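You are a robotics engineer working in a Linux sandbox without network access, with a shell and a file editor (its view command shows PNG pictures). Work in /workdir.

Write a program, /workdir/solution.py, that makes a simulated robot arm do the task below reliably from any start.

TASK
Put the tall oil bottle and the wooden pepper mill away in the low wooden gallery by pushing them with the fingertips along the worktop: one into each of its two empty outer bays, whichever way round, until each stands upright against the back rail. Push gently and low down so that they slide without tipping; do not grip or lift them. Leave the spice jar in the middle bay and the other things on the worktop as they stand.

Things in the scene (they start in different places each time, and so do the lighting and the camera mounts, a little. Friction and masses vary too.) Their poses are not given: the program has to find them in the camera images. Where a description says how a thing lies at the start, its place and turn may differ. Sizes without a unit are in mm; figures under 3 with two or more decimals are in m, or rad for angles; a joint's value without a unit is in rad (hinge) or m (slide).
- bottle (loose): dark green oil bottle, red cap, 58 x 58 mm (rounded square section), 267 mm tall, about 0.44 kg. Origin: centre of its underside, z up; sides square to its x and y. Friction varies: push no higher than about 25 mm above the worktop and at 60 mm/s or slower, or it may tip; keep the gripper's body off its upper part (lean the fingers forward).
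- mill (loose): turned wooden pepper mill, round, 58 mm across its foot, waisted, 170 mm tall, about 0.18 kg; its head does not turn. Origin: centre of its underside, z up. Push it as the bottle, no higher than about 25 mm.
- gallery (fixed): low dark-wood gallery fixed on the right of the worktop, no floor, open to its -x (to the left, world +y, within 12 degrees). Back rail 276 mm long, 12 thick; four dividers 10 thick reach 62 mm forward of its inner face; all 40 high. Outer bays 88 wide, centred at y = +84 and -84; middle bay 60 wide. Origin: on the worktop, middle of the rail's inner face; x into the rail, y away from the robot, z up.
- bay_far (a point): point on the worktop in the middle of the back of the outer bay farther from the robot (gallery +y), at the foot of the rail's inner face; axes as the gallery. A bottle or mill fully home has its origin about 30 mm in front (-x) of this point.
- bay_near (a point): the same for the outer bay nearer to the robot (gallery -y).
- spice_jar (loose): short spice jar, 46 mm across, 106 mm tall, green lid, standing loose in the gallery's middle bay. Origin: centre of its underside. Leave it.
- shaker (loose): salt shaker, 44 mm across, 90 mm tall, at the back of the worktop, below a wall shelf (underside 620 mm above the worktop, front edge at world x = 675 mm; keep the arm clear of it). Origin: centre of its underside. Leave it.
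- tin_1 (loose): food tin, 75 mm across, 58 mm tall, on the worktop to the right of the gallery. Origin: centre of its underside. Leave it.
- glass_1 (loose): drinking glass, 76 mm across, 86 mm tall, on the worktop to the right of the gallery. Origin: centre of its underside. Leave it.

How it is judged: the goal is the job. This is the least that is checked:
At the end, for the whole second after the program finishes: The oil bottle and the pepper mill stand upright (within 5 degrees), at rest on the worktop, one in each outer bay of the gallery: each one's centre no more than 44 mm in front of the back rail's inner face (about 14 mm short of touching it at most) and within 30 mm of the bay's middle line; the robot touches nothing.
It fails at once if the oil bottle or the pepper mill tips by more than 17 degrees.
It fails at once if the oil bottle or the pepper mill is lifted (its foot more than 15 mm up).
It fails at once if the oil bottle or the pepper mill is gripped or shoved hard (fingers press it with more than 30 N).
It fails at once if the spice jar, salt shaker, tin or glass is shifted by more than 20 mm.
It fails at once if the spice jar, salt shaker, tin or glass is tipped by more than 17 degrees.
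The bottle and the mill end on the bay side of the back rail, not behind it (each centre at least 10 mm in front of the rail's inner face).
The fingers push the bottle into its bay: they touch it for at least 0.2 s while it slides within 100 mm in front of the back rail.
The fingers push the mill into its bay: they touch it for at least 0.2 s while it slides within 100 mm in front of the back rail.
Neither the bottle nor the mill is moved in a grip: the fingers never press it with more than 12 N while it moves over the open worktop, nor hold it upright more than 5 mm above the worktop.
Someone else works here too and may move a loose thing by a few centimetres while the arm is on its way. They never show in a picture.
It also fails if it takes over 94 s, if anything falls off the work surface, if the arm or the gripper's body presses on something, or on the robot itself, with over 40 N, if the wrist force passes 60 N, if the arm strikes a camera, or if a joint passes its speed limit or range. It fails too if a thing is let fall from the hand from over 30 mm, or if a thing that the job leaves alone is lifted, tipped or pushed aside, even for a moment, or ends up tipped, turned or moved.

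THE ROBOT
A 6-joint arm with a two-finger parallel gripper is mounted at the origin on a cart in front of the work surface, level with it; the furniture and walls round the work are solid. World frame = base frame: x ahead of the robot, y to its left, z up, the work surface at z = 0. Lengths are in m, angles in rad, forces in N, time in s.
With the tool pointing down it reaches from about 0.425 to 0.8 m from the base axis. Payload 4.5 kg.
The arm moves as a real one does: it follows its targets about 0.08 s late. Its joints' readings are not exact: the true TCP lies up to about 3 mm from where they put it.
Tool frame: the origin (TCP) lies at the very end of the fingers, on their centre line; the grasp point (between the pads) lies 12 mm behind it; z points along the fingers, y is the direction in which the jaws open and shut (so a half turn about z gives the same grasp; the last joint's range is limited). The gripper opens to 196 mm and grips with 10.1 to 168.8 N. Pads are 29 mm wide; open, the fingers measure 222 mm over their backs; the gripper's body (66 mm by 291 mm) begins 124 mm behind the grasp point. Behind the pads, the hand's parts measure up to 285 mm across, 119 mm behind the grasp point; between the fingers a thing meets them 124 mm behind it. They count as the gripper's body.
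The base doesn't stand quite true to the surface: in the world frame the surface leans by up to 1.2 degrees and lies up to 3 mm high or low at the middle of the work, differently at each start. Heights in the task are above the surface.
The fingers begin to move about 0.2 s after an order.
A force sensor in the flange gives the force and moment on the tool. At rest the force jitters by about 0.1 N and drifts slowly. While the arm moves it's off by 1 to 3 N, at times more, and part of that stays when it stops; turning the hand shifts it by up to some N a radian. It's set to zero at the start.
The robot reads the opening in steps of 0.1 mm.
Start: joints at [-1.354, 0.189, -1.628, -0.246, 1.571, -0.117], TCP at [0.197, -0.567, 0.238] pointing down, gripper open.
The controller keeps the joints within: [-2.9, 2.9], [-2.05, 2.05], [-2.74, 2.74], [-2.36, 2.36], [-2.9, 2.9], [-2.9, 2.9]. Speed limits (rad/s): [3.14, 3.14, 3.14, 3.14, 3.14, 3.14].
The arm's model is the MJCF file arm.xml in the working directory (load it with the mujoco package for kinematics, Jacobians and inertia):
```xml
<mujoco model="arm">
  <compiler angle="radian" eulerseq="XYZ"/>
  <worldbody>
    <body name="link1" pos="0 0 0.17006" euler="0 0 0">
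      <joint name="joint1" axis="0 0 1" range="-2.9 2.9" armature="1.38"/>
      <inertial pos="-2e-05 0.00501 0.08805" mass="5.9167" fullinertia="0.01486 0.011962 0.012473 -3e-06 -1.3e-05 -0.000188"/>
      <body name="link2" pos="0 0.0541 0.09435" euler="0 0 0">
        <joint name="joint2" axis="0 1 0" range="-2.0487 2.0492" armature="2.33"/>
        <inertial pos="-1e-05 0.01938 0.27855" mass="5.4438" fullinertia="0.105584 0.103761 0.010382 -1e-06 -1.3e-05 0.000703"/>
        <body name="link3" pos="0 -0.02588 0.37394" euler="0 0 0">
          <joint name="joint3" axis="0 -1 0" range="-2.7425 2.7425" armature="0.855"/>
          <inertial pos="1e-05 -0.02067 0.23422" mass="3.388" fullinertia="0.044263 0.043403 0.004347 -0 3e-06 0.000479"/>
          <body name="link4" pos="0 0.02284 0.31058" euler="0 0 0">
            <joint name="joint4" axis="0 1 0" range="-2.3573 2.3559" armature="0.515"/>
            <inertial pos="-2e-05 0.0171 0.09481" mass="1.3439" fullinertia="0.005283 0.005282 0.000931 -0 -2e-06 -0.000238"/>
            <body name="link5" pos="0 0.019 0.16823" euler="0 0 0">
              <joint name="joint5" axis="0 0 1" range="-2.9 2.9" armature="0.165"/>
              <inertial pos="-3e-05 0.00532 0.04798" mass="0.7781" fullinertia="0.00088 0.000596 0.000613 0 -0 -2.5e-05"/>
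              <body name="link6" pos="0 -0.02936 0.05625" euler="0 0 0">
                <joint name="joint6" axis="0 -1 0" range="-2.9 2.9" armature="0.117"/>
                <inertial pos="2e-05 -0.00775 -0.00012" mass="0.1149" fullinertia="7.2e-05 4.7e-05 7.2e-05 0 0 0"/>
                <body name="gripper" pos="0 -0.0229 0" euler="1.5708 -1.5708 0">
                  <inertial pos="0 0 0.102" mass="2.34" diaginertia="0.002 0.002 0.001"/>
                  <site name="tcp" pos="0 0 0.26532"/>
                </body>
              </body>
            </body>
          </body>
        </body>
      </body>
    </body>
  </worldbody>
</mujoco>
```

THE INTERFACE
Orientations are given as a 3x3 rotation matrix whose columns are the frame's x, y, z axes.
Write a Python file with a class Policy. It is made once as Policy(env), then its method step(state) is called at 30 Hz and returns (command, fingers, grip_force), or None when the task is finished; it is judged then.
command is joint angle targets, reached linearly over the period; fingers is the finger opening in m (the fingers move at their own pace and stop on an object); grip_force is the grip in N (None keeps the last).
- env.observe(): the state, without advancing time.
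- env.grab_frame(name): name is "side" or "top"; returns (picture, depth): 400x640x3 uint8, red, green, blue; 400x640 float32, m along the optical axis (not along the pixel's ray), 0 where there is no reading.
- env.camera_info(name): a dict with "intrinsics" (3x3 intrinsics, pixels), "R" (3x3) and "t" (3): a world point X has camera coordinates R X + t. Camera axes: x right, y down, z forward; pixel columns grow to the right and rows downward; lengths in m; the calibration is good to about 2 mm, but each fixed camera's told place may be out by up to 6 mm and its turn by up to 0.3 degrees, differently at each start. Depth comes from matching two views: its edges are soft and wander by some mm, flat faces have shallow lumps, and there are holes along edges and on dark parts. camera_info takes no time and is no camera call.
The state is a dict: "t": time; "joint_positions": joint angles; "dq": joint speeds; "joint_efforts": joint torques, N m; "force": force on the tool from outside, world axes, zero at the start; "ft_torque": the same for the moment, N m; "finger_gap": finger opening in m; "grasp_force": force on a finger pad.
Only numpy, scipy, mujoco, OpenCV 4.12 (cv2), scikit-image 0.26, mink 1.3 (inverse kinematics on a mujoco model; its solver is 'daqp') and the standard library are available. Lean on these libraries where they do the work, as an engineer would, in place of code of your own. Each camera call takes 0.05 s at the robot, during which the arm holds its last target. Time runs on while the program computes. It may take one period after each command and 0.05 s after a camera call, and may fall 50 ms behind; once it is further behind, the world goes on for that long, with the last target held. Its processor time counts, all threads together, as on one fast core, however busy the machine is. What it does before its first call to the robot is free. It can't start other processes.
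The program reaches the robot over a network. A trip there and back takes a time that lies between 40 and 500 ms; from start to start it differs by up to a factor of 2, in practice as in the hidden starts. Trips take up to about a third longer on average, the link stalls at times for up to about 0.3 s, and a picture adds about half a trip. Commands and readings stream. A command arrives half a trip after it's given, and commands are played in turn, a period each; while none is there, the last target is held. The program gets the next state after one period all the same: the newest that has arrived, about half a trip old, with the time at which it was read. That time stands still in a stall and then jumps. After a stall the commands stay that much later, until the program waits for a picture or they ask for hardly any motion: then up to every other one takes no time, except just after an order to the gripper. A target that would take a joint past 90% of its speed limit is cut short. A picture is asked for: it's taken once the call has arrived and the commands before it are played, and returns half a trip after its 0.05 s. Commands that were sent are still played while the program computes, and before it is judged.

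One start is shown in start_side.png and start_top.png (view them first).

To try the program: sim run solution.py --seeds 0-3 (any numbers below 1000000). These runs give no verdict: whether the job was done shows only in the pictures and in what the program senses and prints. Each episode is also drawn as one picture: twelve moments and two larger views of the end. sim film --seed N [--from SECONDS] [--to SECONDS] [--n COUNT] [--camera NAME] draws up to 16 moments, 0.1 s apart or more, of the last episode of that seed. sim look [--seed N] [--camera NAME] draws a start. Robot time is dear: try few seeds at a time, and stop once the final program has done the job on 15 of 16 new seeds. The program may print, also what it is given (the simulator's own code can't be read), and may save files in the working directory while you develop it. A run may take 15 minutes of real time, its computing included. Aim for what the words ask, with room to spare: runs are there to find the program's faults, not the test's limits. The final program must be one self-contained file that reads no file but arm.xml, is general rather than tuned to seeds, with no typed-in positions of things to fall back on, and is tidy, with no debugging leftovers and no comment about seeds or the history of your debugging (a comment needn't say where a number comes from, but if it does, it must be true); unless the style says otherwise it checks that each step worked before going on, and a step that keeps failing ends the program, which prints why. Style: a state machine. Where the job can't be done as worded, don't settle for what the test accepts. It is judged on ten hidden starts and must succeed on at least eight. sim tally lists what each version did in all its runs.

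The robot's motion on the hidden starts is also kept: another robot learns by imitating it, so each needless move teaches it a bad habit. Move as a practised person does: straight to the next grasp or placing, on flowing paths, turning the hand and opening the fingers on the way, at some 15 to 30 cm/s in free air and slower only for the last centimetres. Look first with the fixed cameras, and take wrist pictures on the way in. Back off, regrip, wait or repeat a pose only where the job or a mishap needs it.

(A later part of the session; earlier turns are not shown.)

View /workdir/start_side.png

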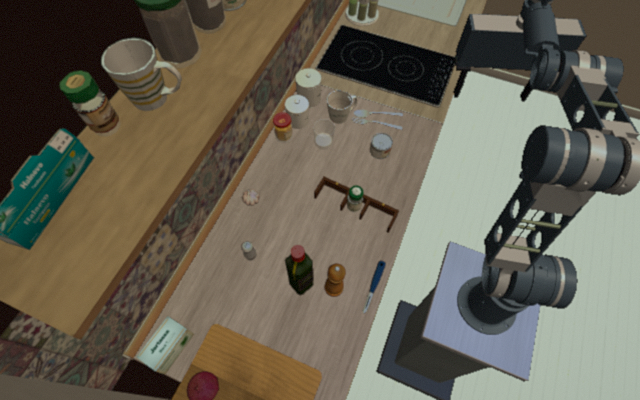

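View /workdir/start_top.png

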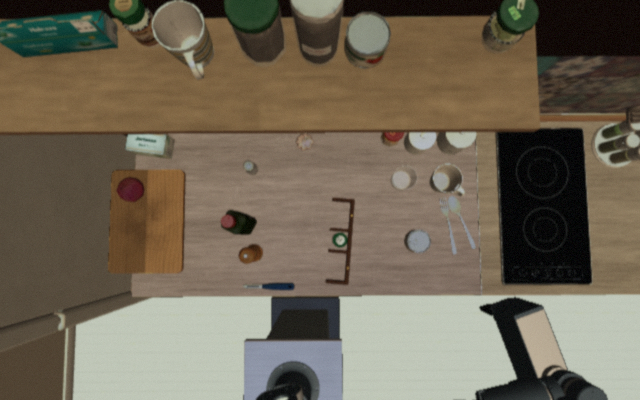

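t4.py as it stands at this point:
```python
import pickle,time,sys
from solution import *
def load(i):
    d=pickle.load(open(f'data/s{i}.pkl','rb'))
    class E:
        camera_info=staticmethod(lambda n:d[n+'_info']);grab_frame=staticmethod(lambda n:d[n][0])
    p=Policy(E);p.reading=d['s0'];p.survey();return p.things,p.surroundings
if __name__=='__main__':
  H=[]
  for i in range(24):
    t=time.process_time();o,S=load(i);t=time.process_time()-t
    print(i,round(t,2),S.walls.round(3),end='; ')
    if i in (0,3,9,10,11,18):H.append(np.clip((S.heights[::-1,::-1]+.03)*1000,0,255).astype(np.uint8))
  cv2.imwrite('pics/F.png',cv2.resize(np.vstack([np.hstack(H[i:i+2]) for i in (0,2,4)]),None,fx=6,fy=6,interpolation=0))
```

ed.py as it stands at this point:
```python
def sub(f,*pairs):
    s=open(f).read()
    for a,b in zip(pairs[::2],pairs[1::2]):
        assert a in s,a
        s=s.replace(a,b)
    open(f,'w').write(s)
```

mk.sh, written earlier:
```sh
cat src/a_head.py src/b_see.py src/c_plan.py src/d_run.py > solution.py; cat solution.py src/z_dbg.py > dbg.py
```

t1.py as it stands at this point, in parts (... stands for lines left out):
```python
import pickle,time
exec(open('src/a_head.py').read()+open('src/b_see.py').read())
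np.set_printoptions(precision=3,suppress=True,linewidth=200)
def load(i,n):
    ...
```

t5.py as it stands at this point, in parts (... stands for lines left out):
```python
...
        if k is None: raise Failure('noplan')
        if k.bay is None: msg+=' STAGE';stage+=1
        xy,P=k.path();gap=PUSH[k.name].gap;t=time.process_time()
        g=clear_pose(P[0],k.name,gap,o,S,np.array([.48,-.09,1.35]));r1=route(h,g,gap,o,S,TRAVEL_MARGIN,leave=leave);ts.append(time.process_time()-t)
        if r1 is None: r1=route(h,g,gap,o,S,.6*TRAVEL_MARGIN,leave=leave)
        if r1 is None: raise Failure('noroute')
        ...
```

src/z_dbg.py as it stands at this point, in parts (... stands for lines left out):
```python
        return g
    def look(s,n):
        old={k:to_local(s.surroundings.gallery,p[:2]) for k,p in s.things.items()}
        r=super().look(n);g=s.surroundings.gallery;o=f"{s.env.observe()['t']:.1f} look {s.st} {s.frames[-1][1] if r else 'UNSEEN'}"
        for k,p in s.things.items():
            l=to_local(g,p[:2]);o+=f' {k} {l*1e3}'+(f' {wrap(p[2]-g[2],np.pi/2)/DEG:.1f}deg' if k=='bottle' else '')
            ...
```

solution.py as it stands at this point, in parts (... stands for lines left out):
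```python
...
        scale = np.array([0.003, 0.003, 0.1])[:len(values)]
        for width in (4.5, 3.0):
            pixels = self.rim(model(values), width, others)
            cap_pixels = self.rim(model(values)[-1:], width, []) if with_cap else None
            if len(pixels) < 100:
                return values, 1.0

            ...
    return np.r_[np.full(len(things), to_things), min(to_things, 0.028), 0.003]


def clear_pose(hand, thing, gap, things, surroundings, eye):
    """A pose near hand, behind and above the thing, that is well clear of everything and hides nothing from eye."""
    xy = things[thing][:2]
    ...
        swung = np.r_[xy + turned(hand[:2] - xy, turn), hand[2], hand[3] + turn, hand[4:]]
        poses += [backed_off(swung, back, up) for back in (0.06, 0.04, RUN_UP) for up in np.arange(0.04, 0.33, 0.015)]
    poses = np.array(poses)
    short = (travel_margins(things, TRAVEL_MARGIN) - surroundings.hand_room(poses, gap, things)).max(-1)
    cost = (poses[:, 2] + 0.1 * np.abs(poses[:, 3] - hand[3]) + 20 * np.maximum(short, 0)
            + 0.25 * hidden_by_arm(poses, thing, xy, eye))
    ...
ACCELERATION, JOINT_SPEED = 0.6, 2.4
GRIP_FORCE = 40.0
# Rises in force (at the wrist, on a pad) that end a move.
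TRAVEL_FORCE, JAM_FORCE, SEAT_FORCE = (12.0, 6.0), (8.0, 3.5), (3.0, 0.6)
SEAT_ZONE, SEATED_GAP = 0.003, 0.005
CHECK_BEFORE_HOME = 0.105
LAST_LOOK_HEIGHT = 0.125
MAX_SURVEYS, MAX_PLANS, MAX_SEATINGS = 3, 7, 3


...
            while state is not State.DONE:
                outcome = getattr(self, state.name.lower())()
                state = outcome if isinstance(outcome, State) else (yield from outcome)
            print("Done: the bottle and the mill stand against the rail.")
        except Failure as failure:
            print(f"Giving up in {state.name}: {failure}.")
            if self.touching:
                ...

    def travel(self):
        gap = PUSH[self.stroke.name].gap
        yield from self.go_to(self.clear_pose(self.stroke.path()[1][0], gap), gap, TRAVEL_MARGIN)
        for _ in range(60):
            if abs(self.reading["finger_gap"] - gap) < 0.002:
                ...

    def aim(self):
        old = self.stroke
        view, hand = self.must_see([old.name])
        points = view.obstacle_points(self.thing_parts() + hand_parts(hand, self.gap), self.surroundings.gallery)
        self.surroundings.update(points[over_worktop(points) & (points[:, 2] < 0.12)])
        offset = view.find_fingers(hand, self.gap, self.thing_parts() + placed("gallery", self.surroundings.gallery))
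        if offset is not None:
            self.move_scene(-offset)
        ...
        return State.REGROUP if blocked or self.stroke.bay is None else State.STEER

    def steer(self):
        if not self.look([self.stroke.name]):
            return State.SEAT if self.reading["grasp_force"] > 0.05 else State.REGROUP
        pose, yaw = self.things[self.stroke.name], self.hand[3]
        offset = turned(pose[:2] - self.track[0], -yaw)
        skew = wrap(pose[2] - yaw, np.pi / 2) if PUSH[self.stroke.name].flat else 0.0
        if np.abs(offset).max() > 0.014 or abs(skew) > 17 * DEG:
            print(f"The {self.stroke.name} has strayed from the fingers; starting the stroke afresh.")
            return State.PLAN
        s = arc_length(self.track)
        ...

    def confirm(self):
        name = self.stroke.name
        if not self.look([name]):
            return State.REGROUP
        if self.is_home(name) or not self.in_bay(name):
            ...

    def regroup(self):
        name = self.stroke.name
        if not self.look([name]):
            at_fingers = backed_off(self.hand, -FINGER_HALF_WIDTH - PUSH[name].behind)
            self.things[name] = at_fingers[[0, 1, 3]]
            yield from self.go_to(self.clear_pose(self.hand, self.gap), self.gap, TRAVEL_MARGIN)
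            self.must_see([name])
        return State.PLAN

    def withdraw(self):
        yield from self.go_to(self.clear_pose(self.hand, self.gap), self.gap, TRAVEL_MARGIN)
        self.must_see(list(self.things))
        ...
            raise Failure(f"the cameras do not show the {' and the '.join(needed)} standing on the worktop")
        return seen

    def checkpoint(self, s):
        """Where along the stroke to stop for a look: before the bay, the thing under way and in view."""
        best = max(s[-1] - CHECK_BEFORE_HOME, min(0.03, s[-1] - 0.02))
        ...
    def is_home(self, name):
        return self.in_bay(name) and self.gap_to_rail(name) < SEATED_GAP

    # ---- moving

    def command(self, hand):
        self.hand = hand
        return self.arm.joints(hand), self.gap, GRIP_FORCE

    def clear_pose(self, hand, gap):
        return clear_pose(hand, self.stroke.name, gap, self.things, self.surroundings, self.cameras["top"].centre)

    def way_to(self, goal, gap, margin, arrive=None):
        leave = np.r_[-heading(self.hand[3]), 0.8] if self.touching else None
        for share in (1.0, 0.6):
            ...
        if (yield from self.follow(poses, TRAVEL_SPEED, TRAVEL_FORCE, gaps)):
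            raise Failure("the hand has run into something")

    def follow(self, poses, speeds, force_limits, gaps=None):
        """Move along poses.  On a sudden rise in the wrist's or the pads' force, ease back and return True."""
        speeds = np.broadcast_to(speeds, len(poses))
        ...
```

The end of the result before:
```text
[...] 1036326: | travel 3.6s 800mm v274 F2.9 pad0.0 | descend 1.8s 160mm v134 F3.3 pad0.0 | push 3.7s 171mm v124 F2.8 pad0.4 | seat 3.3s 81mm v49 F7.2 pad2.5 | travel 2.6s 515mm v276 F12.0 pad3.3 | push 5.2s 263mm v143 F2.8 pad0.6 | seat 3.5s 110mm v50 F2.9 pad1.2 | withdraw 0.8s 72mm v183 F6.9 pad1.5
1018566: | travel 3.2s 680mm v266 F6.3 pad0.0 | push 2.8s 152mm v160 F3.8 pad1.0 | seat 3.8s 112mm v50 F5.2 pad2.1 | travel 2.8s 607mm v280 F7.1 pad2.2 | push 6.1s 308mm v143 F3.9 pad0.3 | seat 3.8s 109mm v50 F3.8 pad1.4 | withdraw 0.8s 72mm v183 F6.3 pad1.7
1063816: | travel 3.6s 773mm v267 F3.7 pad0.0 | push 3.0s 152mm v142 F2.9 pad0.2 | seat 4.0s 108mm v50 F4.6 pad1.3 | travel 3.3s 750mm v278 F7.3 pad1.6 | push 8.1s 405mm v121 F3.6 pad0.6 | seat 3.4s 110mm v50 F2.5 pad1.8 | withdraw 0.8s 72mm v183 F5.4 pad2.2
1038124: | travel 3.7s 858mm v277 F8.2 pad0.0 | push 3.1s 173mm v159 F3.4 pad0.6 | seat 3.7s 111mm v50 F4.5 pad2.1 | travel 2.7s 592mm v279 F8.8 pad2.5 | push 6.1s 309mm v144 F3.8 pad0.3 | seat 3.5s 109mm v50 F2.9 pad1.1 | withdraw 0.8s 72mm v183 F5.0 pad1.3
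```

```bash
cd /workdir; export OMP_NUM_THREADS=1 OPENBLAS_NUM_THREADS=1; cat > v9.py <<'E'
import pickle,sys
from t4 import *
np.set_printoptions(precision=1,suppress=True,linewidth=200)
print([round(float(load(i)[1].clutter_distance(np.mgrid[.40:.68:.01,0:.28:.01,0:.01:.1].reshape(3,-1).T).min()),3) for i in range(24)])
of=View.fit
def fit(s,m,st,o,**k):
    r=of(s,m,st,o,**k);print('  fit',r[0]*1e3,round(r[1],3),len(s.rim(m(r[0]),3,o)),end='');return r
View.fit=fit
for k,i in(('1038124',5),('1018566',0),('1063816',3)):
  d=pickle.load(open(f'data/r_{k}.pkl','rb'));arm=Arm(np.zeros(6),*d['arm']);g=None
  for st,n,(im,z),obs,cam,gap in d['frames']:
    c=Camera(d['info']);c.R,c.t=cam
    if n!='top':continue
    if gap is None:
        c.rebase(*plane_frame(fit_worktop(c.cloud(z))));g=View(c,im,z).find_gallery();c0=c.centre;print();continue
    v=View(c,im,z);h=arm.hand(obs['joint_positions']);print(st,end='');v.find_things(hand_parts(h,gap)+placed('gallery',g+np.r_[(c.centre-c0)[:2],0]));print()
  if i==5:
    for l in d['log']:
        if 11.9<l[1]<13 : print(l[0],round(l[1],2),l[4],round(l[5],1),l[2][:3]*1e3)
E
python v9.py; sim film --seed 9 --from 9.5 --to 15.5 --n 12 --camera top
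```

```text
[0.066, 0.047, 0.061, 0.062, 0.061, 0.044, 0.047, 0.033, 0.063, 0.066, 0.044, 0.067, 0.062, 0.056, 0.06, 0.057, 0.038, 0.034, 0.056, 0.04, 0.049, 0.015, 0.045, 0.055]
  fit [  482.6  -180.  -1661.6] 0.022 1654
aim  fit [529.5  14.7 187.9] 0.0 496
steer  fit [551.3 -53.4 238.3] 0.0 383  fit [447.  193.7] 0.0 249
confirm  fit [ 567.2 -157.8 -101.7] 1.0 99  fit [446.2 193.1] 0.0 440
aim  fit [ 567.2 -157.6  -95.7] 0.0 186  fit [446.1 193.1] 0.0 441
steer  fit [ 565.6 -158.5  -93.5] 0.0 186  fit [410.7 -36.4] 0.0 258
confirm  fit [ 565.7 -158.5  -94.7] 0.0 185  fit [ 398.9 -143.8] 0.0 163
withdraw  fit [ 565.7 -158.5  -95.6] 0.0 186  fit [ 398.  -143.7] 0.0 242
seat 11.91 [ 1.4  1.6 -2. ] 0.3 [ 571.7 -117.7   12.6]
seat 11.93 [ 1.5  2.  -2. ] 0.3 [ 571.7 -117.9   12.6]
seat 11.97 [ 1.9  2.5 -0.9] 0.3 [ 571.7 -118.1   12.6]
seat 12.01 [ 2.2  2.6 -1.3] 0.3 [ 571.6 -118.3   12.6]
seat 12.04 [ 2.   2.5 -1.3] 0.4 [ 571.6 -118.4   12.6]
seat 12.07 [ 2.3  3.4 -0.4] 1.1 [ 571.8 -117.8   12.8]
seat 12.11 [2.2 5.7 1. ] 2.1 [ 572.  -117.2   13.1]
travel 12.14 [0.7 6.6 1.8] 2.5 [ 572.  -117.    13.3]
travel 12.64 [ 1.8  1.6 -0.7] 0.4 [ 572.  -116.6   13.6]
travel 12.67 [ 1.5  1.2 -0.6] 0.3 [ 572.1 -116.1   14. ]
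travel 12.71 [ 1.4  1.2 -1. ] 0.2 [ 572.2 -115.2   14.7]
travel 12.74 [ 1.5  1.5 -1. ] 0.1 [ 572.3 -113.9   15.7]
travel 12.78 [ 1.2  0.7 -0.9] 0.0 [ 572.5 -112.2   17.1]
travel 12.8 [ 1.4  0.5 -1. ] 0.0 [ 572.7 -110.1   18.8]
travel 12.83 [ 1.6  0.6 -1.6] 0.0 [ 572.9 -107.3   21. ]
travel 12.87 [ 2.4  0.6 -2. ] 0.0 [ 573.2 -103.9   23.7]
travel 12.91 [ 2.2 -0.  -3. ] 0.0 [ 573.5 -100.    26.9]
travel 12.94 [ 2.3 -0.6 -2.2] 0.0 [573.7 -95.6  30.4]
travel 12.97 [ 1.8 -0.5 -2.6] 0.0 [573.9 -90.7  34.4]
  fit [  576.2  -192.4 -1768.7] 0.023 1715
aim  fit [ 615.2  -42.2 1099.7] 0.0 513  fit [533.1 187.8] 0.0 176
steer  fit [649.4 -77.5 589.8] 0.0 443  fit [532.1 187.6] 0.0 317
confirm  fit [ 661.7 -181.  1356. ] 0.0 180  fit [532.3 187.8] 0.0 444
aim  fit [ 661.8 -180.8 -190.3] 0.0 255  fit [532.4 187.9] 0.0 444
steer  fit [ 659.6 -180.5 -194. ] 0.0 259  fit [506.3 -42.9] 0.0 263
confirm  fit [ 659.6 -180.5 -188.1] 0.0 255  fit [ 491.7 -147.8] 0.0 170
withdraw  fit [ 659.5 -180.5 1377. ] 0.0 257  fit [ 491.8 -147.6] 0.0 248
  fit [  473.6  -266.4 -1536.5] 0.025 1718
aim  fit [ 669.2  182.7 1049.4] 0.0 311  fit [458.3 -74.3] 0.0 337
steer  fit [ 667.3  185.2 1016.6] 0.0 642  fit [ 414.  -139.8] 0.007 284
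confirm  fit [ 667.3  185.3 1015. ] 0.0 642  fit [ 387.4 -237.5] 0.0 152
aim  fit [ 667.2  185.2 1016.6] 0.0 624  fit [ 387.5 -237.3] 0.0 219
steer  fit [ 569.2 -120.  1420.4] 0.0 374  fit [ 389.2 -233.8] 0.0 223
confirm  fit [ 557.9 -227.8    6.3] 0.0 188  fit [ 389.2 -233.9] 0.0 225
withdraw  fit [ 557.9 -227.6   17.5] 0.0 272  fit [ 389.2 -233.9] 0.0 223
picture: /workdir/pics/part_0_9.png
```

View /workdir/pics/part_0_9.png

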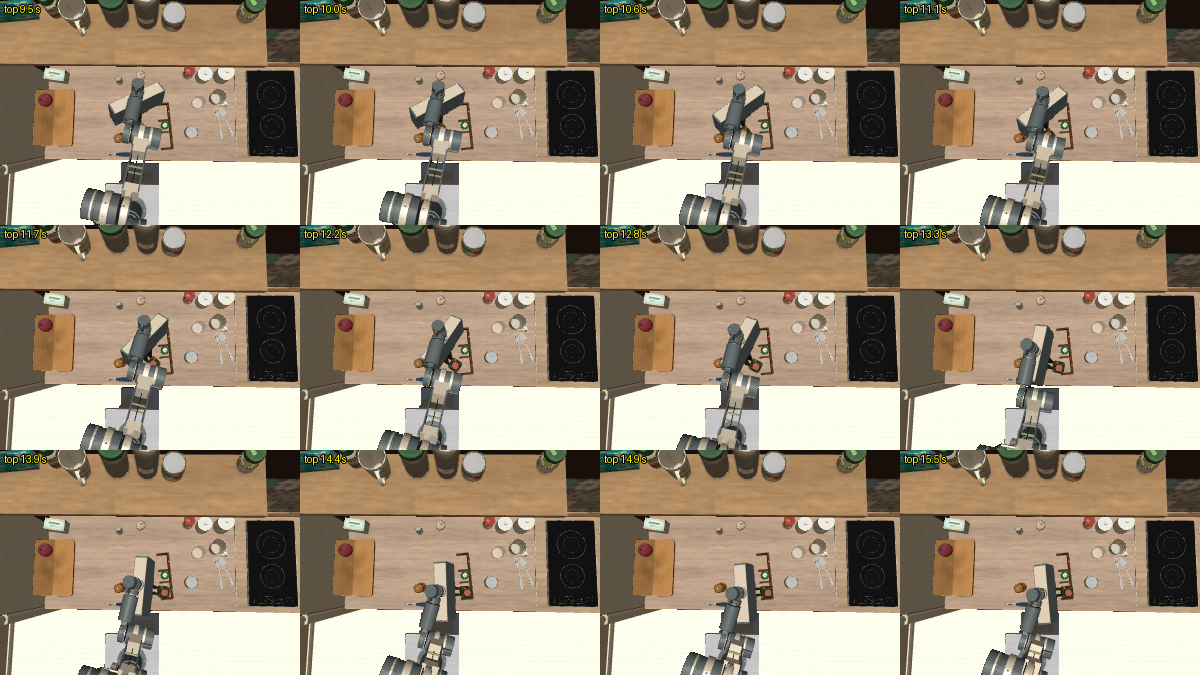

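```bash
cd /workdir; export OMP_NUM_THREADS=1 OPENBLAS_NUM_THREADS=1; python - <<'E'
from ed import sub
sub('src/b_see.py',"if with_cap else None\n            if len(pixels) < 100:","if with_cap else []\n            if len(pixels) < 30 or len(pixels) + len(cap_pixels) < 90:")
sub('src/c_plan.py',"def clear_pose(hand, thing, gap, things, surroundings, eye):","def clear_pose(hand, thing, gap, things, surroundings, margin, eye):","(travel_margins(things, TRAVEL_MARGIN) - surroundings.hand_room(poses","(travel_margins(things, margin) - surroundings.hand_room(poses")
sub('t5.py',"o,S,np.array([.48","o,S,TRAVEL_MARGIN,np.array([.48")
s=open('src/d_run.py').read()
a=s.index("    def look(");b=s.index("    def checkpoint(")
s=s[:a]+'''    def look(self, wanted):
        """Find the things anew, with the side camera too if a wanted one is hidden from the top.

        Returns the view in which each thing was found.  One that was not found keeps its pose.
        """
        seen = {}
        for name, camera in self.cameras.items():
            view = View(camera, *self.env.grab_frame(name))
            others = hand_parts(self.measured_hand(), self.gap) + placed("gallery", self.surroundings.gallery)
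            for thing, pose in view.find_things(others).items():
                if thing not in seen:
                    self.things[thing], seen[thing] = pose, view
            if all(thing in seen for thing in wanted):
                break
        return seen

    def must_see(self, needed, wanted=()):
        for _ in range(MAX_LOOKS):
            seen = self.look([*needed, *wanted])
            if all(thing in seen for thing in needed):
                return seen
        raise Failure(f"the cameras do not show the {' and the '.join(needed)} standing on the worktop")

    def measured_hand(self):
        self.reading = self.env.observe()
        return self.arm.hand(self.reading["joint_positions"])

'''+s[b:]
open('src/d_run.py','w').write(s)
sub('src/d_run.py',
'''        view, hand = self.must_see([old.name])
        points = view.obstacle_points(self.thing_parts() + hand_parts(hand, self.gap), self.surroundings.gallery)
        self.surroundings.update(points[over_worktop(points) & (points[:, 2] < 0.12)])
''','''        seen = self.must_see([old.name], wanted=self.things)
        view, hand = seen[old.name], self.measured_hand()
        if len(seen) == len(self.things):
            points = view.obstacle_points(self.thing_parts() + hand_parts(hand, self.gap), self.surroundings.gallery)
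            self.surroundings.update(points[over_worktop(points) & (points[:, 2] < 0.12)])
''',
'''        if not self.look([self.stroke.name]):
            return State.SEAT if self.reading["grasp_force"] > 0.05 else State.REGROUP
        pose, yaw = self.things[self.stroke.name], self.hand[3]
''','''        name, on_pads = self.stroke.name, self.reading["grasp_force"] > 0.05
        if name not in self.look([name]):
            return State.SEAT if on_pads else State.REGROUP
        pose, yaw = self.things[name], self.hand[3]
''',"if PUSH[self.stroke.name].flat else 0.0","if PUSH[name].flat else 0.0",'f"The {self.stroke.name} has strayed','f"The {name} has strayed',
"if not self.look([name]):","if name not in self.look([name]):",
"yield from self.go_to(self.clear_pose(self.stroke.path()[1][0], gap), gap, TRAVEL_MARGIN)","yield from self.go_clear_of(self.stroke.path()[1][0], gap, TRAVEL_MARGIN)",
"yield from self.go_to(self.clear_pose(self.hand, self.gap), self.gap, TRAVEL_MARGIN)","yield from self.go_clear_of(self.hand, self.gap, MARGIN)",
'''    def clear_pose(self, hand, gap):
        return clear_pose(hand, self.stroke.name, gap, self.things, self.surroundings, self.cameras["top"].centre)

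''','',
"    def follow(",'''    def go_clear_of(self, hand, gap, margin):
        goal = clear_pose(hand, self.stroke.name, gap, self.things, self.surroundings, margin,
                          self.cameras["top"].centre)
        yield from self.go_to(goal, gap, margin)

    def follow(''',
"(12.0, 6.0)","(16.0, 6.0)",
"MAX_SURVEYS, MAX_PLANS, MAX_SEATINGS = 3, 7, 3","MAX_SURVEYS, MAX_LOOKS, MAX_PLANS, MAX_SEATINGS = 3, 2, 7, 3",
'''            print("Done: the bottle and the mill stand against the rail.")
''','''            print("Done:", "; ".join(map(self.describe, self.things)))
''',
"    # ---- moving\n",'''    def describe(self, name):
        gallery = self.surroundings.gallery
        bay = bays_taken(gallery, self.things)[name]
        across = to_local(gallery, self.things[name][:2])[1] - BAY_MIDDLES[bay]
        return (f"{name} in the {('near', 'far')[bay]} bay, {1000 * max(self.gap_to_rail(name), 0):.0f} mm "
                f"from the rail and {1000 * abs(across):.0f} mm off the middle")

    # ---- moving
''')
sub('src/z_dbg.py',"{s.frames[-1][1] if r else 'UNSEEN'}","{s.frames[-1][1]} {list(r)}")
E
sh mk.sh; python -m pyflakes solution.py; awk 'length>120{print FILENAME": "FNR}' solution.py; cat src/c_plan.py | sed -n 1,150p; cat src/d_run.py
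```

```text
solution.py: 848
solution.py: 973
# ---------------------------------------------------------------- clearances

# Balls (z, radius) up the axis of each thing that together enclose it.
BALLS = {"bottle": np.array([(0.02, 0.037), (0.05, 0.037), (0.08, 0.037), (0.11, 0.037), (0.14, 0.037),
                             (0.175, 0.038), (0.215, 0.028), (0.252, 0.022)]),
         "mill": np.array([(0.02, 0.030), (0.06, 0.027), (0.11, 0.027), (0.143, 0.028)])}

# Points on the edges of the gripper's body, in the tool frame.
BODY_POINTS = BODY_CENTRE + BODY_HALF * np.vstack([
    box_corners((-1,), np.linspace(-1, 1, 9), (1,)), box_corners((1,), np.linspace(-1, 1, 5), (1,)),
    box_corners((-1, 1), (-1, 1), (-1,))])

# The arm's lengths, as in arm.xml.
WRIST_BACK, WRIST_LINK = 0.31758, 0.22448    # TCP to the axis of joint 5; along that axis to joint 4
ARM_OFFSET, SHOULDER_HEIGHT = 0.07006, 0.26441
UPPER_ARM, FOREARM = 0.37394, 0.31058
ARM_RADII = np.array([0.048, 0.042, 0.042, 0.042, 0.060, 0.060, 0.060, 0.058, 0.058, 0.058])
SHOULDER_TO_JOINT4 = (0.178, 0.645)
JOINT4_MIN_RADIUS, JOINT4_LIMIT, JOINT6_LIMIT = 0.150, 2.22, 2.75


def arm_posture(hand, axes):
    """Centres of the balls round the wrist and forearm, and the room (m) left in the arm's reach, for many poses."""
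    along = axes[..., 2]
    wrist = hand[..., :3] - WRIST_BACK * along
    radius = np.maximum(np.hypot(wrist[..., 0], wrist[..., 1]), 0.1)
    base = np.arctan2(wrist[..., 1], wrist[..., 0]) - np.arcsin(ARM_OFFSET / radius)
    across = np.stack([-np.sin(base), np.cos(base), 0 * base], -1)
    link = np.cross(along, across)
    link /= np.linalg.norm(link, axis=-1, keepdims=True)
    hinge = wrist - WRIST_LINK * link
    out, up = (hinge[..., :2] * heading(base)).sum(-1), hinge[..., 2] - SHOULDER_HEIGHT
    span = np.hypot(out, up)
    forearm_pitch = np.arctan2(out, up) + np.arccos(
        np.clip((FOREARM ** 2 + span ** 2 - UPPER_ARM ** 2) / (2 * FOREARM * span), -1, 1))
    joint4 = np.arccos(link[..., 2]) - forearm_pitch
    joint6 = np.arctan2(-(link * axes[..., 1]).sum(-1), (link * axes[..., 0]).sum(-1))
    joint6 = wrap(joint6 - np.pi / 2) + np.pi / 2
    room = np.min([span - SHOULDER_TO_JOINT4[0], SHOULDER_TO_JOINT4[1] - span, out - JOINT4_MIN_RADIUS,
                   0.1 * (JOINT4_LIMIT - np.abs(joint4)), 0.1 * (JOINT6_LIMIT - joint6)], axis=0)
    forearm = np.concatenate([np.sin(forearm_pitch)[..., None] * heading(base), np.cos(forearm_pitch)[..., None]], -1)
    centres = ([wrist - d * link for d in (0, 0.05, 0.10, 0.15)] + [hinge + d * across for d in (0.01, -0.035, -0.08)]
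               + [hinge - 0.03 * across - d * forearm for d in (0.07, 0.14, 0.21)])
    return np.stack(centres, -2), room


def hidden_by_arm(hand, name, xy, eye):
    """For many hand poses, whether the arm keeps the eye from seeing the fingertips or a thing at xy."""
    foot = np.c_[np.broadcast_to(xy, (len(hand), 2)), np.zeros(len(hand))]
    points = np.stack([foot, foot + [0, 0, HEIGHT[name]], hand[:, :3]], 1)
    balls = arm_posture(hand, hand_axes(hand))[0] - eye
    rays = (points - eye) / np.linalg.norm(points - eye, axis=-1, keepdims=True)
    misses = np.linalg.norm(np.cross(balls[..., None, :, :], rays[..., None, :]), axis=-1)
    return (misses < ARM_RADII + 0.015).any((-1, -2))


class Surroundings:
    """The gallery, the shelf, the walls, and a distance map of all else that is to be left alone."""

    CELL = 0.0125
    LOW, SHAPE = np.array([0.15, -0.75]), (66, 120)
    LEVELS = 34

    def __init__(self, gallery, points):
        self.gallery = gallery
        self.shift = np.zeros(2)
        self.heights = self.height_map(points)
        # The x of the back wall and the y of the left one, from the high points beyond the work.
        high = points[points[:, 2] > 0.16]
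        beyond = [high[high[:, i] > WORK_HIGH[i] + 0.05, i] for i in (0, 1)]
        if min(map(len, beyond)) < 50:
            raise Failure("the walls round the worktop cannot be seen")
        self.walls = np.array([np.percentile(wall, 25) for wall in beyond])
        self.rebuild()

    def height_map(self, points):
        cells = np.round((points[:, :2] - self.shift - self.LOW) / self.CELL).astype(int)
        inside = ((cells >= 0) & (cells < self.SHAPE)).all(1)
        heights = np.full(self.SHAPE, -1.0)
        np.maximum.at(heights, tuple(cells[inside].T), np.maximum(points[inside, 2], 0.007))
        return heights

    def rebuild(self):
        free = np.arange(self.LEVELS) * self.CELL > self.heights[..., None] + self.CELL / 2
        self.field = ndimage.distance_transform_edt(free, sampling=self.CELL)

    def update(self, points):
        """Add whatever has been put in a new place."""
        heights = self.height_map(points)
        new = heights > np.maximum(ndimage.maximum_filter(self.heights, 3), 0) + 0.03
        if new.sum() > 2:
            self.heights = np.maximum(self.heights, heights)
            self.rebuild()

    def move(self, shift):
        self.shift = self.shift + shift
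        self.gallery = self.gallery + np.r_[shift, 0]

    def clutter_distance(self, points):
        cells = (points - np.r_[self.LOW + self.shift, 0]) / self.CELL
        return ndimage.map_coordinates(self.field, np.moveaxis(cells, -1, 0), order=1, mode="nearest")

    def hand_room(self, hand, gap, things):
        """Distances (last axis) of hand poses from each thing, from the surroundings, from the limits of reach."""
        axes, tcp = hand_axes(hand), hand[..., None, :3]
        arm, reach = arm_posture(hand, axes)
        finger_half = (FINGER_HALF_WIDTH, gap / 2 + FINGER_THICKNESS, FINGER_LENGTH / 2)

        to_things = []
        for name, pose in things.items():
            z, radii = BALLS[name].T
            local = (np.c_[np.tile(pose[:2], (len(z), 1)), z] - tcp) @ axes
            to_hand = np.minimum(box_distance(local, BODY_CENTRE, BODY_HALF),
                                 box_distance(local, (0, 0, -FINGER_LENGTH / 2), finger_half)) - radii
            to_arm = np.linalg.norm(arm - np.r_[pose[:2], z[-1]], axis=-1) - ARM_RADII - radii[-1]
            to_things.append(np.minimum(to_hand.min(-1), to_arm.min(-1)))

        tips = box_corners((-1, 1), (-1, 1), (0,)) * [FINGER_HALF_WIDTH, gap / 2 + TIP_THICKNESS, 0]
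        points = tcp + np.vstack([tips, BODY_POINTS]) @ np.swapaxes(axes, -1, -2)
        points = np.concatenate([points, arm[..., (0, 4), :]], -2)
        radii = np.r_[np.zeros(len(tips) + len(BODY_POINTS)), ARM_RADII[[0, 4]]]
        to_shelf = np.maximum(SHELF_EDGE - 0.01 - points[..., 0], SHELF_UNDERSIDE - points[..., 2])
        to_walls = (self.walls + self.shift - points[..., :2]).min(-1)
        to_clutter = np.min([self.clutter_distance(points), to_shelf, to_walls], axis=0) - radii
        to_gallery = np.maximum(gallery_distance(to_local(self.gallery, points[..., :4, :2])),
                                points[..., :4, 2] - GALLERY_HEIGHT)
        body_height = points[..., 4:, 2].min(-1) - GALLERY_HEIGHT
        to_fixed = np.min([to_clutter.min(-1), to_gallery.min(-1) + 0.008, body_height], axis=0)
        return np.stack(to_things + [to_fixed, reach], -1)

    def thing_room(self, name, xy, yaw, others):
        """Distances of a sliding thing from the dividers, and from all else that stands on the worktop."""
        core = PUSH[name].flat
        local, turn = to_local(self.gallery, xy)[..., None, :], (yaw - self.gallery[2])[..., None]
        ends = np.array([(x0, y) for x0, _, y0, y1 in BOARDS[1:] for y in (y0, y1)])
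        corners = local + turned(box_corners((-core, core), (-core, core)), turn)
        to_dividers = np.minimum(box_distance(turned(ends - local, -turn), (0, 0), (core, core)).min(-1),
                                 gallery_distance(corners, BOARDS[1:]).min(-1)) - (HALF_WIDTH - core)
        foot = np.concatenate([xy, 0 * xy[..., :1]], -1)
        to_others = np.minimum(self.clutter_distance(foot), xy[..., 0] - WORK_LOW[0] + 0.015)
        for other, pose in others.items():
            to_others = np.minimum(to_others, np.linalg.norm(xy - pose[:2], axis=-1) - BALLS[other][0, 1])
        return to_dividers, to_others - BALLS[name][0, 1]


# ---------------------------------------------------------------- planning

@dataclass(frozen=True)
class PushModel:
    gap: float       # finger opening
# ---------------------------------------------------------------- moving

TRAVEL_SPEED, APPROACH_SPEED, TOUCH_SPEED = 0.28, 0.16, 0.03
PUSH_SPEED, BAY_SPEED, SEAT_SPEED = 0.05, 0.04, 0.005
ACCELERATION, JOINT_SPEED = 0.6, 2.4
GRIP_FORCE = 40.0
# Rises in force (at the wrist, on a pad) that end a move.
TRAVEL_FORCE, JAM_FORCE, SEAT_FORCE = (16.0, 6.0), (8.0, 3.5), (3.0, 0.6)
SEAT_ZONE, SEATED_GAP = 0.003, 0.005
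CHECK_BEFORE_HOME = 0.105
LAST_LOOK_HEIGHT = 0.125
MAX_SURVEYS, MAX_LOOKS, MAX_PLANS, MAX_SEATINGS = 3, 2, 7, 3


def arc_length(points):
    return np.r_[0, np.cumsum(np.linalg.norm(np.diff(points, axis=0), axis=1))]


def timed(poses, speeds):
    """Fractional indices into poses, one for each period, for a smooth move from rest to rest.

    speeds are the TCP's limits; turns count as travel too, at 0.3 m a radian.
    """
    points = poses * [1, 1, 1, 0.3, 0.3, 0.3]
    s = arc_length(points) + 1e-9 * np.arange(len(poses))
    speeds = np.minimum(speeds * np.gradient(s) / (np.gradient(arc_length(poses[:, :3])) + 1e-9), TRAVEL_SPEED)
    bend = np.linalg.norm(np.gradient(np.gradient(points, s, axis=0), s, axis=0), axis=1)
    squared = np.minimum(np.square(speeds), 1.5 * ACCELERATION / (bend + 1e-6))
    squared[[0, -1]] = 0
    gain = 2 * ACCELERATION * s
    squared = np.minimum.accumulate(squared - gain) + gain
    squared = np.minimum.accumulate((squared + gain)[::-1])[::-1] - gain
    speed = np.sqrt(np.maximum(squared, 1e-8))
    times = np.r_[0, np.cumsum(2 * np.diff(s) / (speed[1:] + speed[:-1]))]
    along = np.interp(np.arange(-1, times[-1] / PERIOD + 3) * PERIOD, times, s)
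    return np.interp(ndimage.uniform_filter1d(along, 5, mode="nearest"), s, np.arange(len(s)))


class Arm:
    """Kinematics between joint angles and hand poses in the worktop frame."""

    def __init__(self, joints, rotation, origin):
        model = mujoco.MjModel.from_xml_path("arm.xml")
        self.target, self.measured = mink.Configuration(model, joints), mink.Configuration(model)
        self.task = mink.FrameTask("tcp", "site", position_cost=1.0, orientation_cost=0.3)
        self.limits = [mink.ConfigurationLimit(model, min_distance_from_limits=0.01)]
        self.rotation, self.origin = rotation, origin

    def hand(self, joints):
        self.measured.update(joints)
        tcp = self.measured.get_transform_frame_to_world("tcp", "site")
        return hand_pose(self.rotation.T @ (tcp.translation() - self.origin),
                         self.rotation.T @ tcp.rotation().as_matrix())

    def joints(self, hand):
        self.task.set_target(mink.SE3.from_rotation_and_translation(
            mink.SO3.from_matrix(self.rotation @ hand_axes(hand)), self.rotation @ hand[:3] + self.origin))
        for _ in range(3):
            self.target.integrate_inplace(mink.solve_ik(self.target, [self.task], 1.0, "daqp", 1e-8, limits=self.limits), 1.0)
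        if np.linalg.norm(self.task.compute_error(self.target)[:3]) > 0.004:
            raise Failure("the planned path leaves the arm's reach")
        return self.target.q


# ---------------------------------------------------------------- the job

class State(enum.Enum):
    SURVEY = enum.auto()     # find the worktop, the gallery and all that stands about
    PLAN = enum.auto()       # choose the next stroke
    TRAVEL = enum.auto()     # go to a clear pose behind the thing
    AIM = enum.auto()        # look again, as things may have been moved, and fit the stroke to that
    DESCEND = enum.auto()    # where the clear pose is high up, come down for a last look
    PUSH = enum.auto()       # close in and slide the thing to the front of its bay
    STEER = enum.auto()      # see that it has followed, and correct the rest of the stroke
    SEAT = enum.auto()       # slide it on until it meets the rail
    CONFIRM = enum.auto()    # see that it stands at the rail
    REGROUP = enum.auto()    # see where a stroke that ended short of a bay has left it
    WITHDRAW = enum.auto()   # take the hand away and check the result
    DONE = enum.auto()


class Policy:
    """A state machine.  Each state is a generator of commands that returns the next state."""

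    def __init__(self, env):
        self.env = env
        self.cameras = self.arm = self.surroundings = None
        self.things = {}
        self.reading = None                 # the robot's newest state
        self.hand = self.gap = None         # the hand pose and finger opening last ordered
        self.stroke = None
        self.track = self.poses = None      # what is left of the stroke, for the thing and for the hand
        self.survey_count = self.plan_count = self.seat_count = 0
        self.touching = False
        self.commands = self.run()

    def step(self, state):
        self.reading = state
        return next(self.commands, None)

    def run(self):
        state = State.SURVEY
        try:
            while state is not State.DONE:
                outcome = getattr(self, state.name.lower())()
                state = outcome if isinstance(outcome, State) else (yield from outcome)
            print("Done:", "; ".join(map(self.describe, self.things)))
        except Failure as failure:
            print(f"Giving up in {state.name}: {failure}.")
            if self.touching:
                yield from self.follow(np.linspace(self.hand, backed_off(self.hand, 0.01, 0.01)), PUSH_SPEED, JAM_FORCE)

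    # ---- states

    def survey(self):
        self.survey_count += 1
        self.cameras = {name: Camera(self.env.camera_info(name)) for name in ("top", "side")}
        frames = {name: self.env.grab_frame(name) for name in self.cameras}
        planes = []
        for name, camera in self.cameras.items():
            planes.append(fit_worktop(camera.cloud(frames[name][1])))
            camera.rebase(*plane_frame(planes[-1]))
        # The cameras' heights are less certain than the worktop's own, so they count only in part.
        self.arm = Arm(self.reading["joint_positions"], *plane_frame(np.mean(planes, 0) * [1, 1, 0.25]))
        self.hand = self.arm.hand(self.reading["joint_positions"])

        top, side = (View(self.cameras[name], *frames[name]) for name in ("top", "side"))
        gallery = top.find_gallery()
        self.things = {} if gallery is None else top.find_things(placed("gallery", gallery))
        if len(self.things) < len(HEIGHT):
            if self.survey_count < MAX_SURVEYS:
                return State.SURVEY
            raise Failure("the gallery, the bottle and the mill cannot all be made out")

        # Bring the side camera into line with the top one, then let the two meet half way.
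        shifts = [pose[:2] - self.things[name][:2] for name, pose in side.find_things([]).items()]
        apart = np.mean(shifts, 0) if shifts else np.zeros(2)
        side.camera.move(-apart)
        points = np.vstack([top.obstacle_points(self.thing_parts(), gallery),
                            side.obstacle_points(self.thing_parts(), gallery) - np.r_[apart, 0]])
        x, y, z = points.T
        on_robot = (x < WORK_LOW[0]) | ((np.hypot(x - self.hand[0], y - self.hand[1]) < 0.25) & (z > 0.12))
        self.surroundings = Surroundings(gallery, points[~on_robot & (z < SHELF_UNDERSIDE - 0.1)])
        self.move_scene(apart / 2)
        return State.PLAN

    def plan(self):
        pending = [name for name in self.things if not self.is_home(name)]
        if not pending:
            return State.WITHDRAW
        if self.plan_count == MAX_PLANS:
            raise Failure(f"the {' and the '.join(pending)} would not go home in {MAX_PLANS} tries")
        self.plan_count += 1
        self.stroke = next_stroke(pending, self.things, self.surroundings)
        if self.stroke is None:
            raise Failure(f"there is no safe way to push the {' or the '.join(pending)}")
        start = self.stroke.path()[1][0]
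        in_place = (not self.touching and self.gap == PUSH[self.stroke.name].gap
                    and np.hypot(*(start - self.hand)[:2]) < 0.11 and abs(start[3] - self.hand[3]) < 45 * DEG)
        return State.PUSH if in_place else State.TRAVEL

    def travel(self):
        gap = PUSH[self.stroke.name].gap
        yield from self.go_clear_of(self.stroke.path()[1][0], gap, TRAVEL_MARGIN)
        for _ in range(60):
            if abs(self.reading["finger_gap"] - gap) < 0.002:
                return State.AIM
            yield self.command(self.hand)
        raise Failure("the fingers do not reach their opening")

    def aim(self):
        old = self.stroke
        seen = self.must_see([old.name], wanted=self.things)
        view, hand = seen[old.name], self.measured_hand()
        if len(seen) == len(self.things):
            points = view.obstacle_points(self.thing_parts() + hand_parts(hand, self.gap), self.surroundings.gallery)
            self.surroundings.update(points[over_worktop(points) & (points[:, 2] < 0.12)])
        offset = view.find_fingers(hand, self.gap, self.thing_parts() + placed("gallery", self.surroundings.gallery))
        if offset is not None:
            self.move_scene(-offset)

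        goal = old.goal if old.bay is None else home_pose(self.surroundings.gallery, old.bay)
        self.stroke = Stroke(old.name, goal, old.bay, self.things, self.surroundings).refine(old.values)
        if self.stroke.shortfall > max(TOLERABLE, old.shortfall + 0.001) or self.stroke.cost > 1.3 * old.cost + AWKWARD_COST:
            return State.PLAN
        return State.DESCEND if self.hand[2] > LAST_LOOK_HEIGHT else State.PUSH

    def descend(self):
        yield from self.go_to(backed_off(self.stroke.path()[1][0], RUN_UP, 0.04), self.gap, MARGIN)
        return State.AIM

    def push(self):
        self.track, self.poses = self.stroke.path()
        approach = self.way_to(backed_off(self.poses[0], RUN_UP / 2), self.gap, MARGIN,
                               arrive=np.r_[heading(self.poses[0, 3]), -0.15])
        s = arc_length(self.track)
        last = len(s) - 1 if self.stroke.bay is None else self.checkpoint(s)
        lead_in = np.vstack([approach, np.linspace(approach[-1], self.poses[0], 12)[1:-1]])
        to_go = arc_length(lead_in[::-1, :3])[::-1]
        speeds = np.r_[np.interp(to_go, (0.008, 0.05), (TOUCH_SPEED, APPROACH_SPEED)),
                       np.interp(s[:last + 1], (0.005, 0.02), (TOUCH_SPEED, PUSH_SPEED))]
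        self.touching, self.seat_count = True, 0
        blocked = yield from self.follow(np.vstack([lead_in, self.poses[:last + 1]]), speeds, JAM_FORCE)
        self.track, self.poses = self.track[last:], self.poses[last:]
        if blocked:
            print(f"The fingers met resistance on the way with the {self.stroke.name}.")
        return State.REGROUP if blocked or self.stroke.bay is None else State.STEER

    def steer(self):
        name, on_pads = self.stroke.name, self.reading["grasp_force"] > 0.05
        if name not in self.look([name]):
            return State.SEAT if on_pads else State.REGROUP
        pose, yaw = self.things[name], self.hand[3]
        offset = turned(pose[:2] - self.track[0], -yaw)
        skew = wrap(pose[2] - yaw, np.pi / 2) if PUSH[name].flat else 0.0
        if np.abs(offset).max() > 0.014 or abs(skew) > 17 * DEG:
            print(f"The {name} has strayed from the fingers; starting the stroke afresh.")
            return State.PLAN
        s = arc_length(self.track)
        share = np.interp(s, (0, min(0.06, s[-1])), (0, 1))[:, None]
        self.poses[:, :2] -= share * turned(offset, self.poses[:, 3])
        return State.SEAT

    def seat(self):
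        beyond = backed_off(self.poses[-1], -SEATED_GAP)
        poses = np.vstack([self.poses, np.linspace(self.poses[-1], beyond, 8)[1:]])
        to_rail = arc_length(poses[::-1, :3])[::-1] - SEATED_GAP
        speeds = np.interp(to_rail, (SEAT_ZONE, 0.013, 0.07), (SEAT_SPEED, BAY_SPEED, PUSH_SPEED))
        self.seat_count += 1
        yield from self.follow(poses, speeds, np.where(to_rail[:, None] < 2 * SEAT_ZONE, SEAT_FORCE, JAM_FORCE))
        return State.CONFIRM

    def confirm(self):
        name = self.stroke.name
        if name not in self.look([name]):
            return State.REGROUP
        if self.is_home(name) or not self.in_bay(name):
            return State.PLAN
        if self.seat_count == MAX_SEATINGS:
            raise Failure(f"the {name} sticks {1000 * self.gap_to_rail(name):.0f} mm short of the rail")
        advance = self.gap_to_rail(name) * heading(self.surroundings.gallery[2])
        self.poses = np.linspace(self.hand, self.hand + np.r_[advance, np.zeros(4)])
        return State.SEAT

    def regroup(self):
        name = self.stroke.name
        if name not in self.look([name]):
            at_fingers = backed_off(self.hand, -FINGER_HALF_WIDTH - PUSH[name].behind)
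            self.things[name] = at_fingers[[0, 1, 3]]
            yield from self.go_clear_of(self.hand, self.gap, MARGIN)
            self.must_see([name])
        return State.PLAN

    def withdraw(self):
        yield from self.go_clear_of(self.hand, self.gap, MARGIN)
        self.must_see(list(self.things))
        return State.DONE if all(map(self.is_home, self.things)) else State.PLAN

    # ---- looking

    def look(self, wanted):
        """Find the things anew, with the side camera too if a wanted one is hidden from the top.

        Returns the view in which each thing was found.  One that was not found keeps its pose.
        """
        seen = {}
        for name, camera in self.cameras.items():
            view = View(camera, *self.env.grab_frame(name))
            others = hand_parts(self.measured_hand(), self.gap) + placed("gallery", self.surroundings.gallery)
            for thing, pose in view.find_things(others).items():
                if thing not in seen:
                    self.things[thing], seen[thing] = pose, view
            if all(thing in seen for thing in wanted):
                break
        return seen

    def must_see(self, needed, wanted=()):
        for _ in range(MAX_LOOKS):
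            seen = self.look([*needed, *wanted])
            if all(thing in seen for thing in needed):
                return seen
        raise Failure(f"the cameras do not show the {' and the '.join(needed)} standing on the worktop")

    def measured_hand(self):
        self.reading = self.env.observe()
        return self.arm.hand(self.reading["joint_positions"])

    def checkpoint(self, s):
        """Where along the stroke to stop for a look: before the bay, the thing under way and in view."""
        best = max(s[-1] - CHECK_BEFORE_HOME, min(0.03, s[-1] - 0.02))
        hidden = hidden_by_arm(self.poses, self.stroke.name, self.track, self.cameras["top"].centre)
        return np.argmin(np.abs(s - best) + 0.08 * hidden + (s < min(0.03, best)) + (s > s[-1] - 0.015))

    def move_scene(self, shift):
        """Correct the cameras' places, and with them all that they have shown."""
        for camera in self.cameras.values():
            camera.move(shift)
        self.surroundings.move(shift)
        self.things = {name: pose + np.r_[shift, 0] for name, pose in self.things.items()}

    def thing_parts(self):
        return [part for name, pose in self.things.items() for part in placed(name, pose)]

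    def gap_to_rail(self, name):
        return -to_local(self.surroundings.gallery, self.things[name][:2])[0] - HALF_WIDTH

    def in_bay(self, name):
        return name in bays_taken(self.surroundings.gallery, self.things)

    def is_home(self, name):
        return self.in_bay(name) and self.gap_to_rail(name) < SEATED_GAP

    def describe(self, name):
        gallery = self.surroundings.gallery
        bay = bays_taken(gallery, self.things)[name]
        across = to_local(gallery, self.things[name][:2])[1] - BAY_MIDDLES[bay]
        return (f"{name} in the {('near', 'far')[bay]} bay, {1000 * max(self.gap_to_rail(name), 0):.0f} mm "
                f"from the rail and {1000 * abs(across):.0f} mm off the middle")

    # ---- moving

    def command(self, hand):
        self.hand = hand
        return self.arm.joints(hand), self.gap, GRIP_FORCE

    def way_to(self, goal, gap, margin, arrive=None):
        leave = np.r_[-heading(self.hand[3]), 0.8] if self.touching else None
        for share in (1.0, 0.6):
            poses = route(self.hand, goal, gap, self.things, self.surroundings, share * margin, leave, arrive)
            if poses is not None:
                return poses
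        raise Failure("there is no clear way for the hand")

    def go_to(self, goal, gap, margin):
        """Travel through free air, setting the fingers once they are off whatever they have pushed."""
        poses = self.way_to(goal, gap, margin)
        gaps = np.where(arc_length(poses[:, :3]) < 0.03, self.gap, gap) if self.touching else gap
        self.touching = False
        if (yield from self.follow(poses, TRAVEL_SPEED, TRAVEL_FORCE, gaps)):
            raise Failure("the hand has run into something")

    def go_clear_of(self, hand, gap, margin):
        goal = clear_pose(hand, self.stroke.name, gap, self.things, self.surroundings, margin,
                          self.cameras["top"].centre)
        yield from self.go_to(goal, gap, margin)

    def follow(self, poses, speeds, force_limits, gaps=None):
        """Move along poses.  On a sudden rise in the wrist's or the pads' force, ease back and return True."""
        speeds = np.broadcast_to(speeds, len(poses))
        force_limits = np.broadcast_to(force_limits, (len(poses), 2))
        gaps = np.broadcast_to(self.gap if gaps is None else gaps, len(poses))
        path = CubicSpline(np.arange(len(poses)), poses)
        recent = collections.deque(maxlen=24)
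        last_time = None
        for index in timed(poses, speeds):
            self.gap = gaps[int(index)]
            # While creeping up to a contact, don't move on without fresh readings.
            while speeds[int(index)] <= SEAT_SPEED and self.reading["t"] == last_time:
                yield self.command(self.hand)
            last_time = self.reading["t"]
            recent.append(np.r_[self.reading["force"], self.reading["grasp_force"]])
            rise = recent[-1] - np.median(recent, axis=0)
            if ([np.linalg.norm(rise[:3]), rise[3]] > force_limits[int(index)]).any():
                relieved = backed_off(self.arm.hand(self.reading["joint_positions"]), 0.0005)
                for pose in np.linspace(self.hand, relieved, 3)[1:]:
                    yield self.command(pose)
                return True
            before = self.arm.target.q
            joints, *fingers = self.command(path(index))
            periods = 1 + int(np.abs(joints - before).max() / (JOINT_SPEED * PERIOD))
            for part in np.linspace(before, joints, periods + 1)[1:]:
                yield part, *fingers
        return False
```

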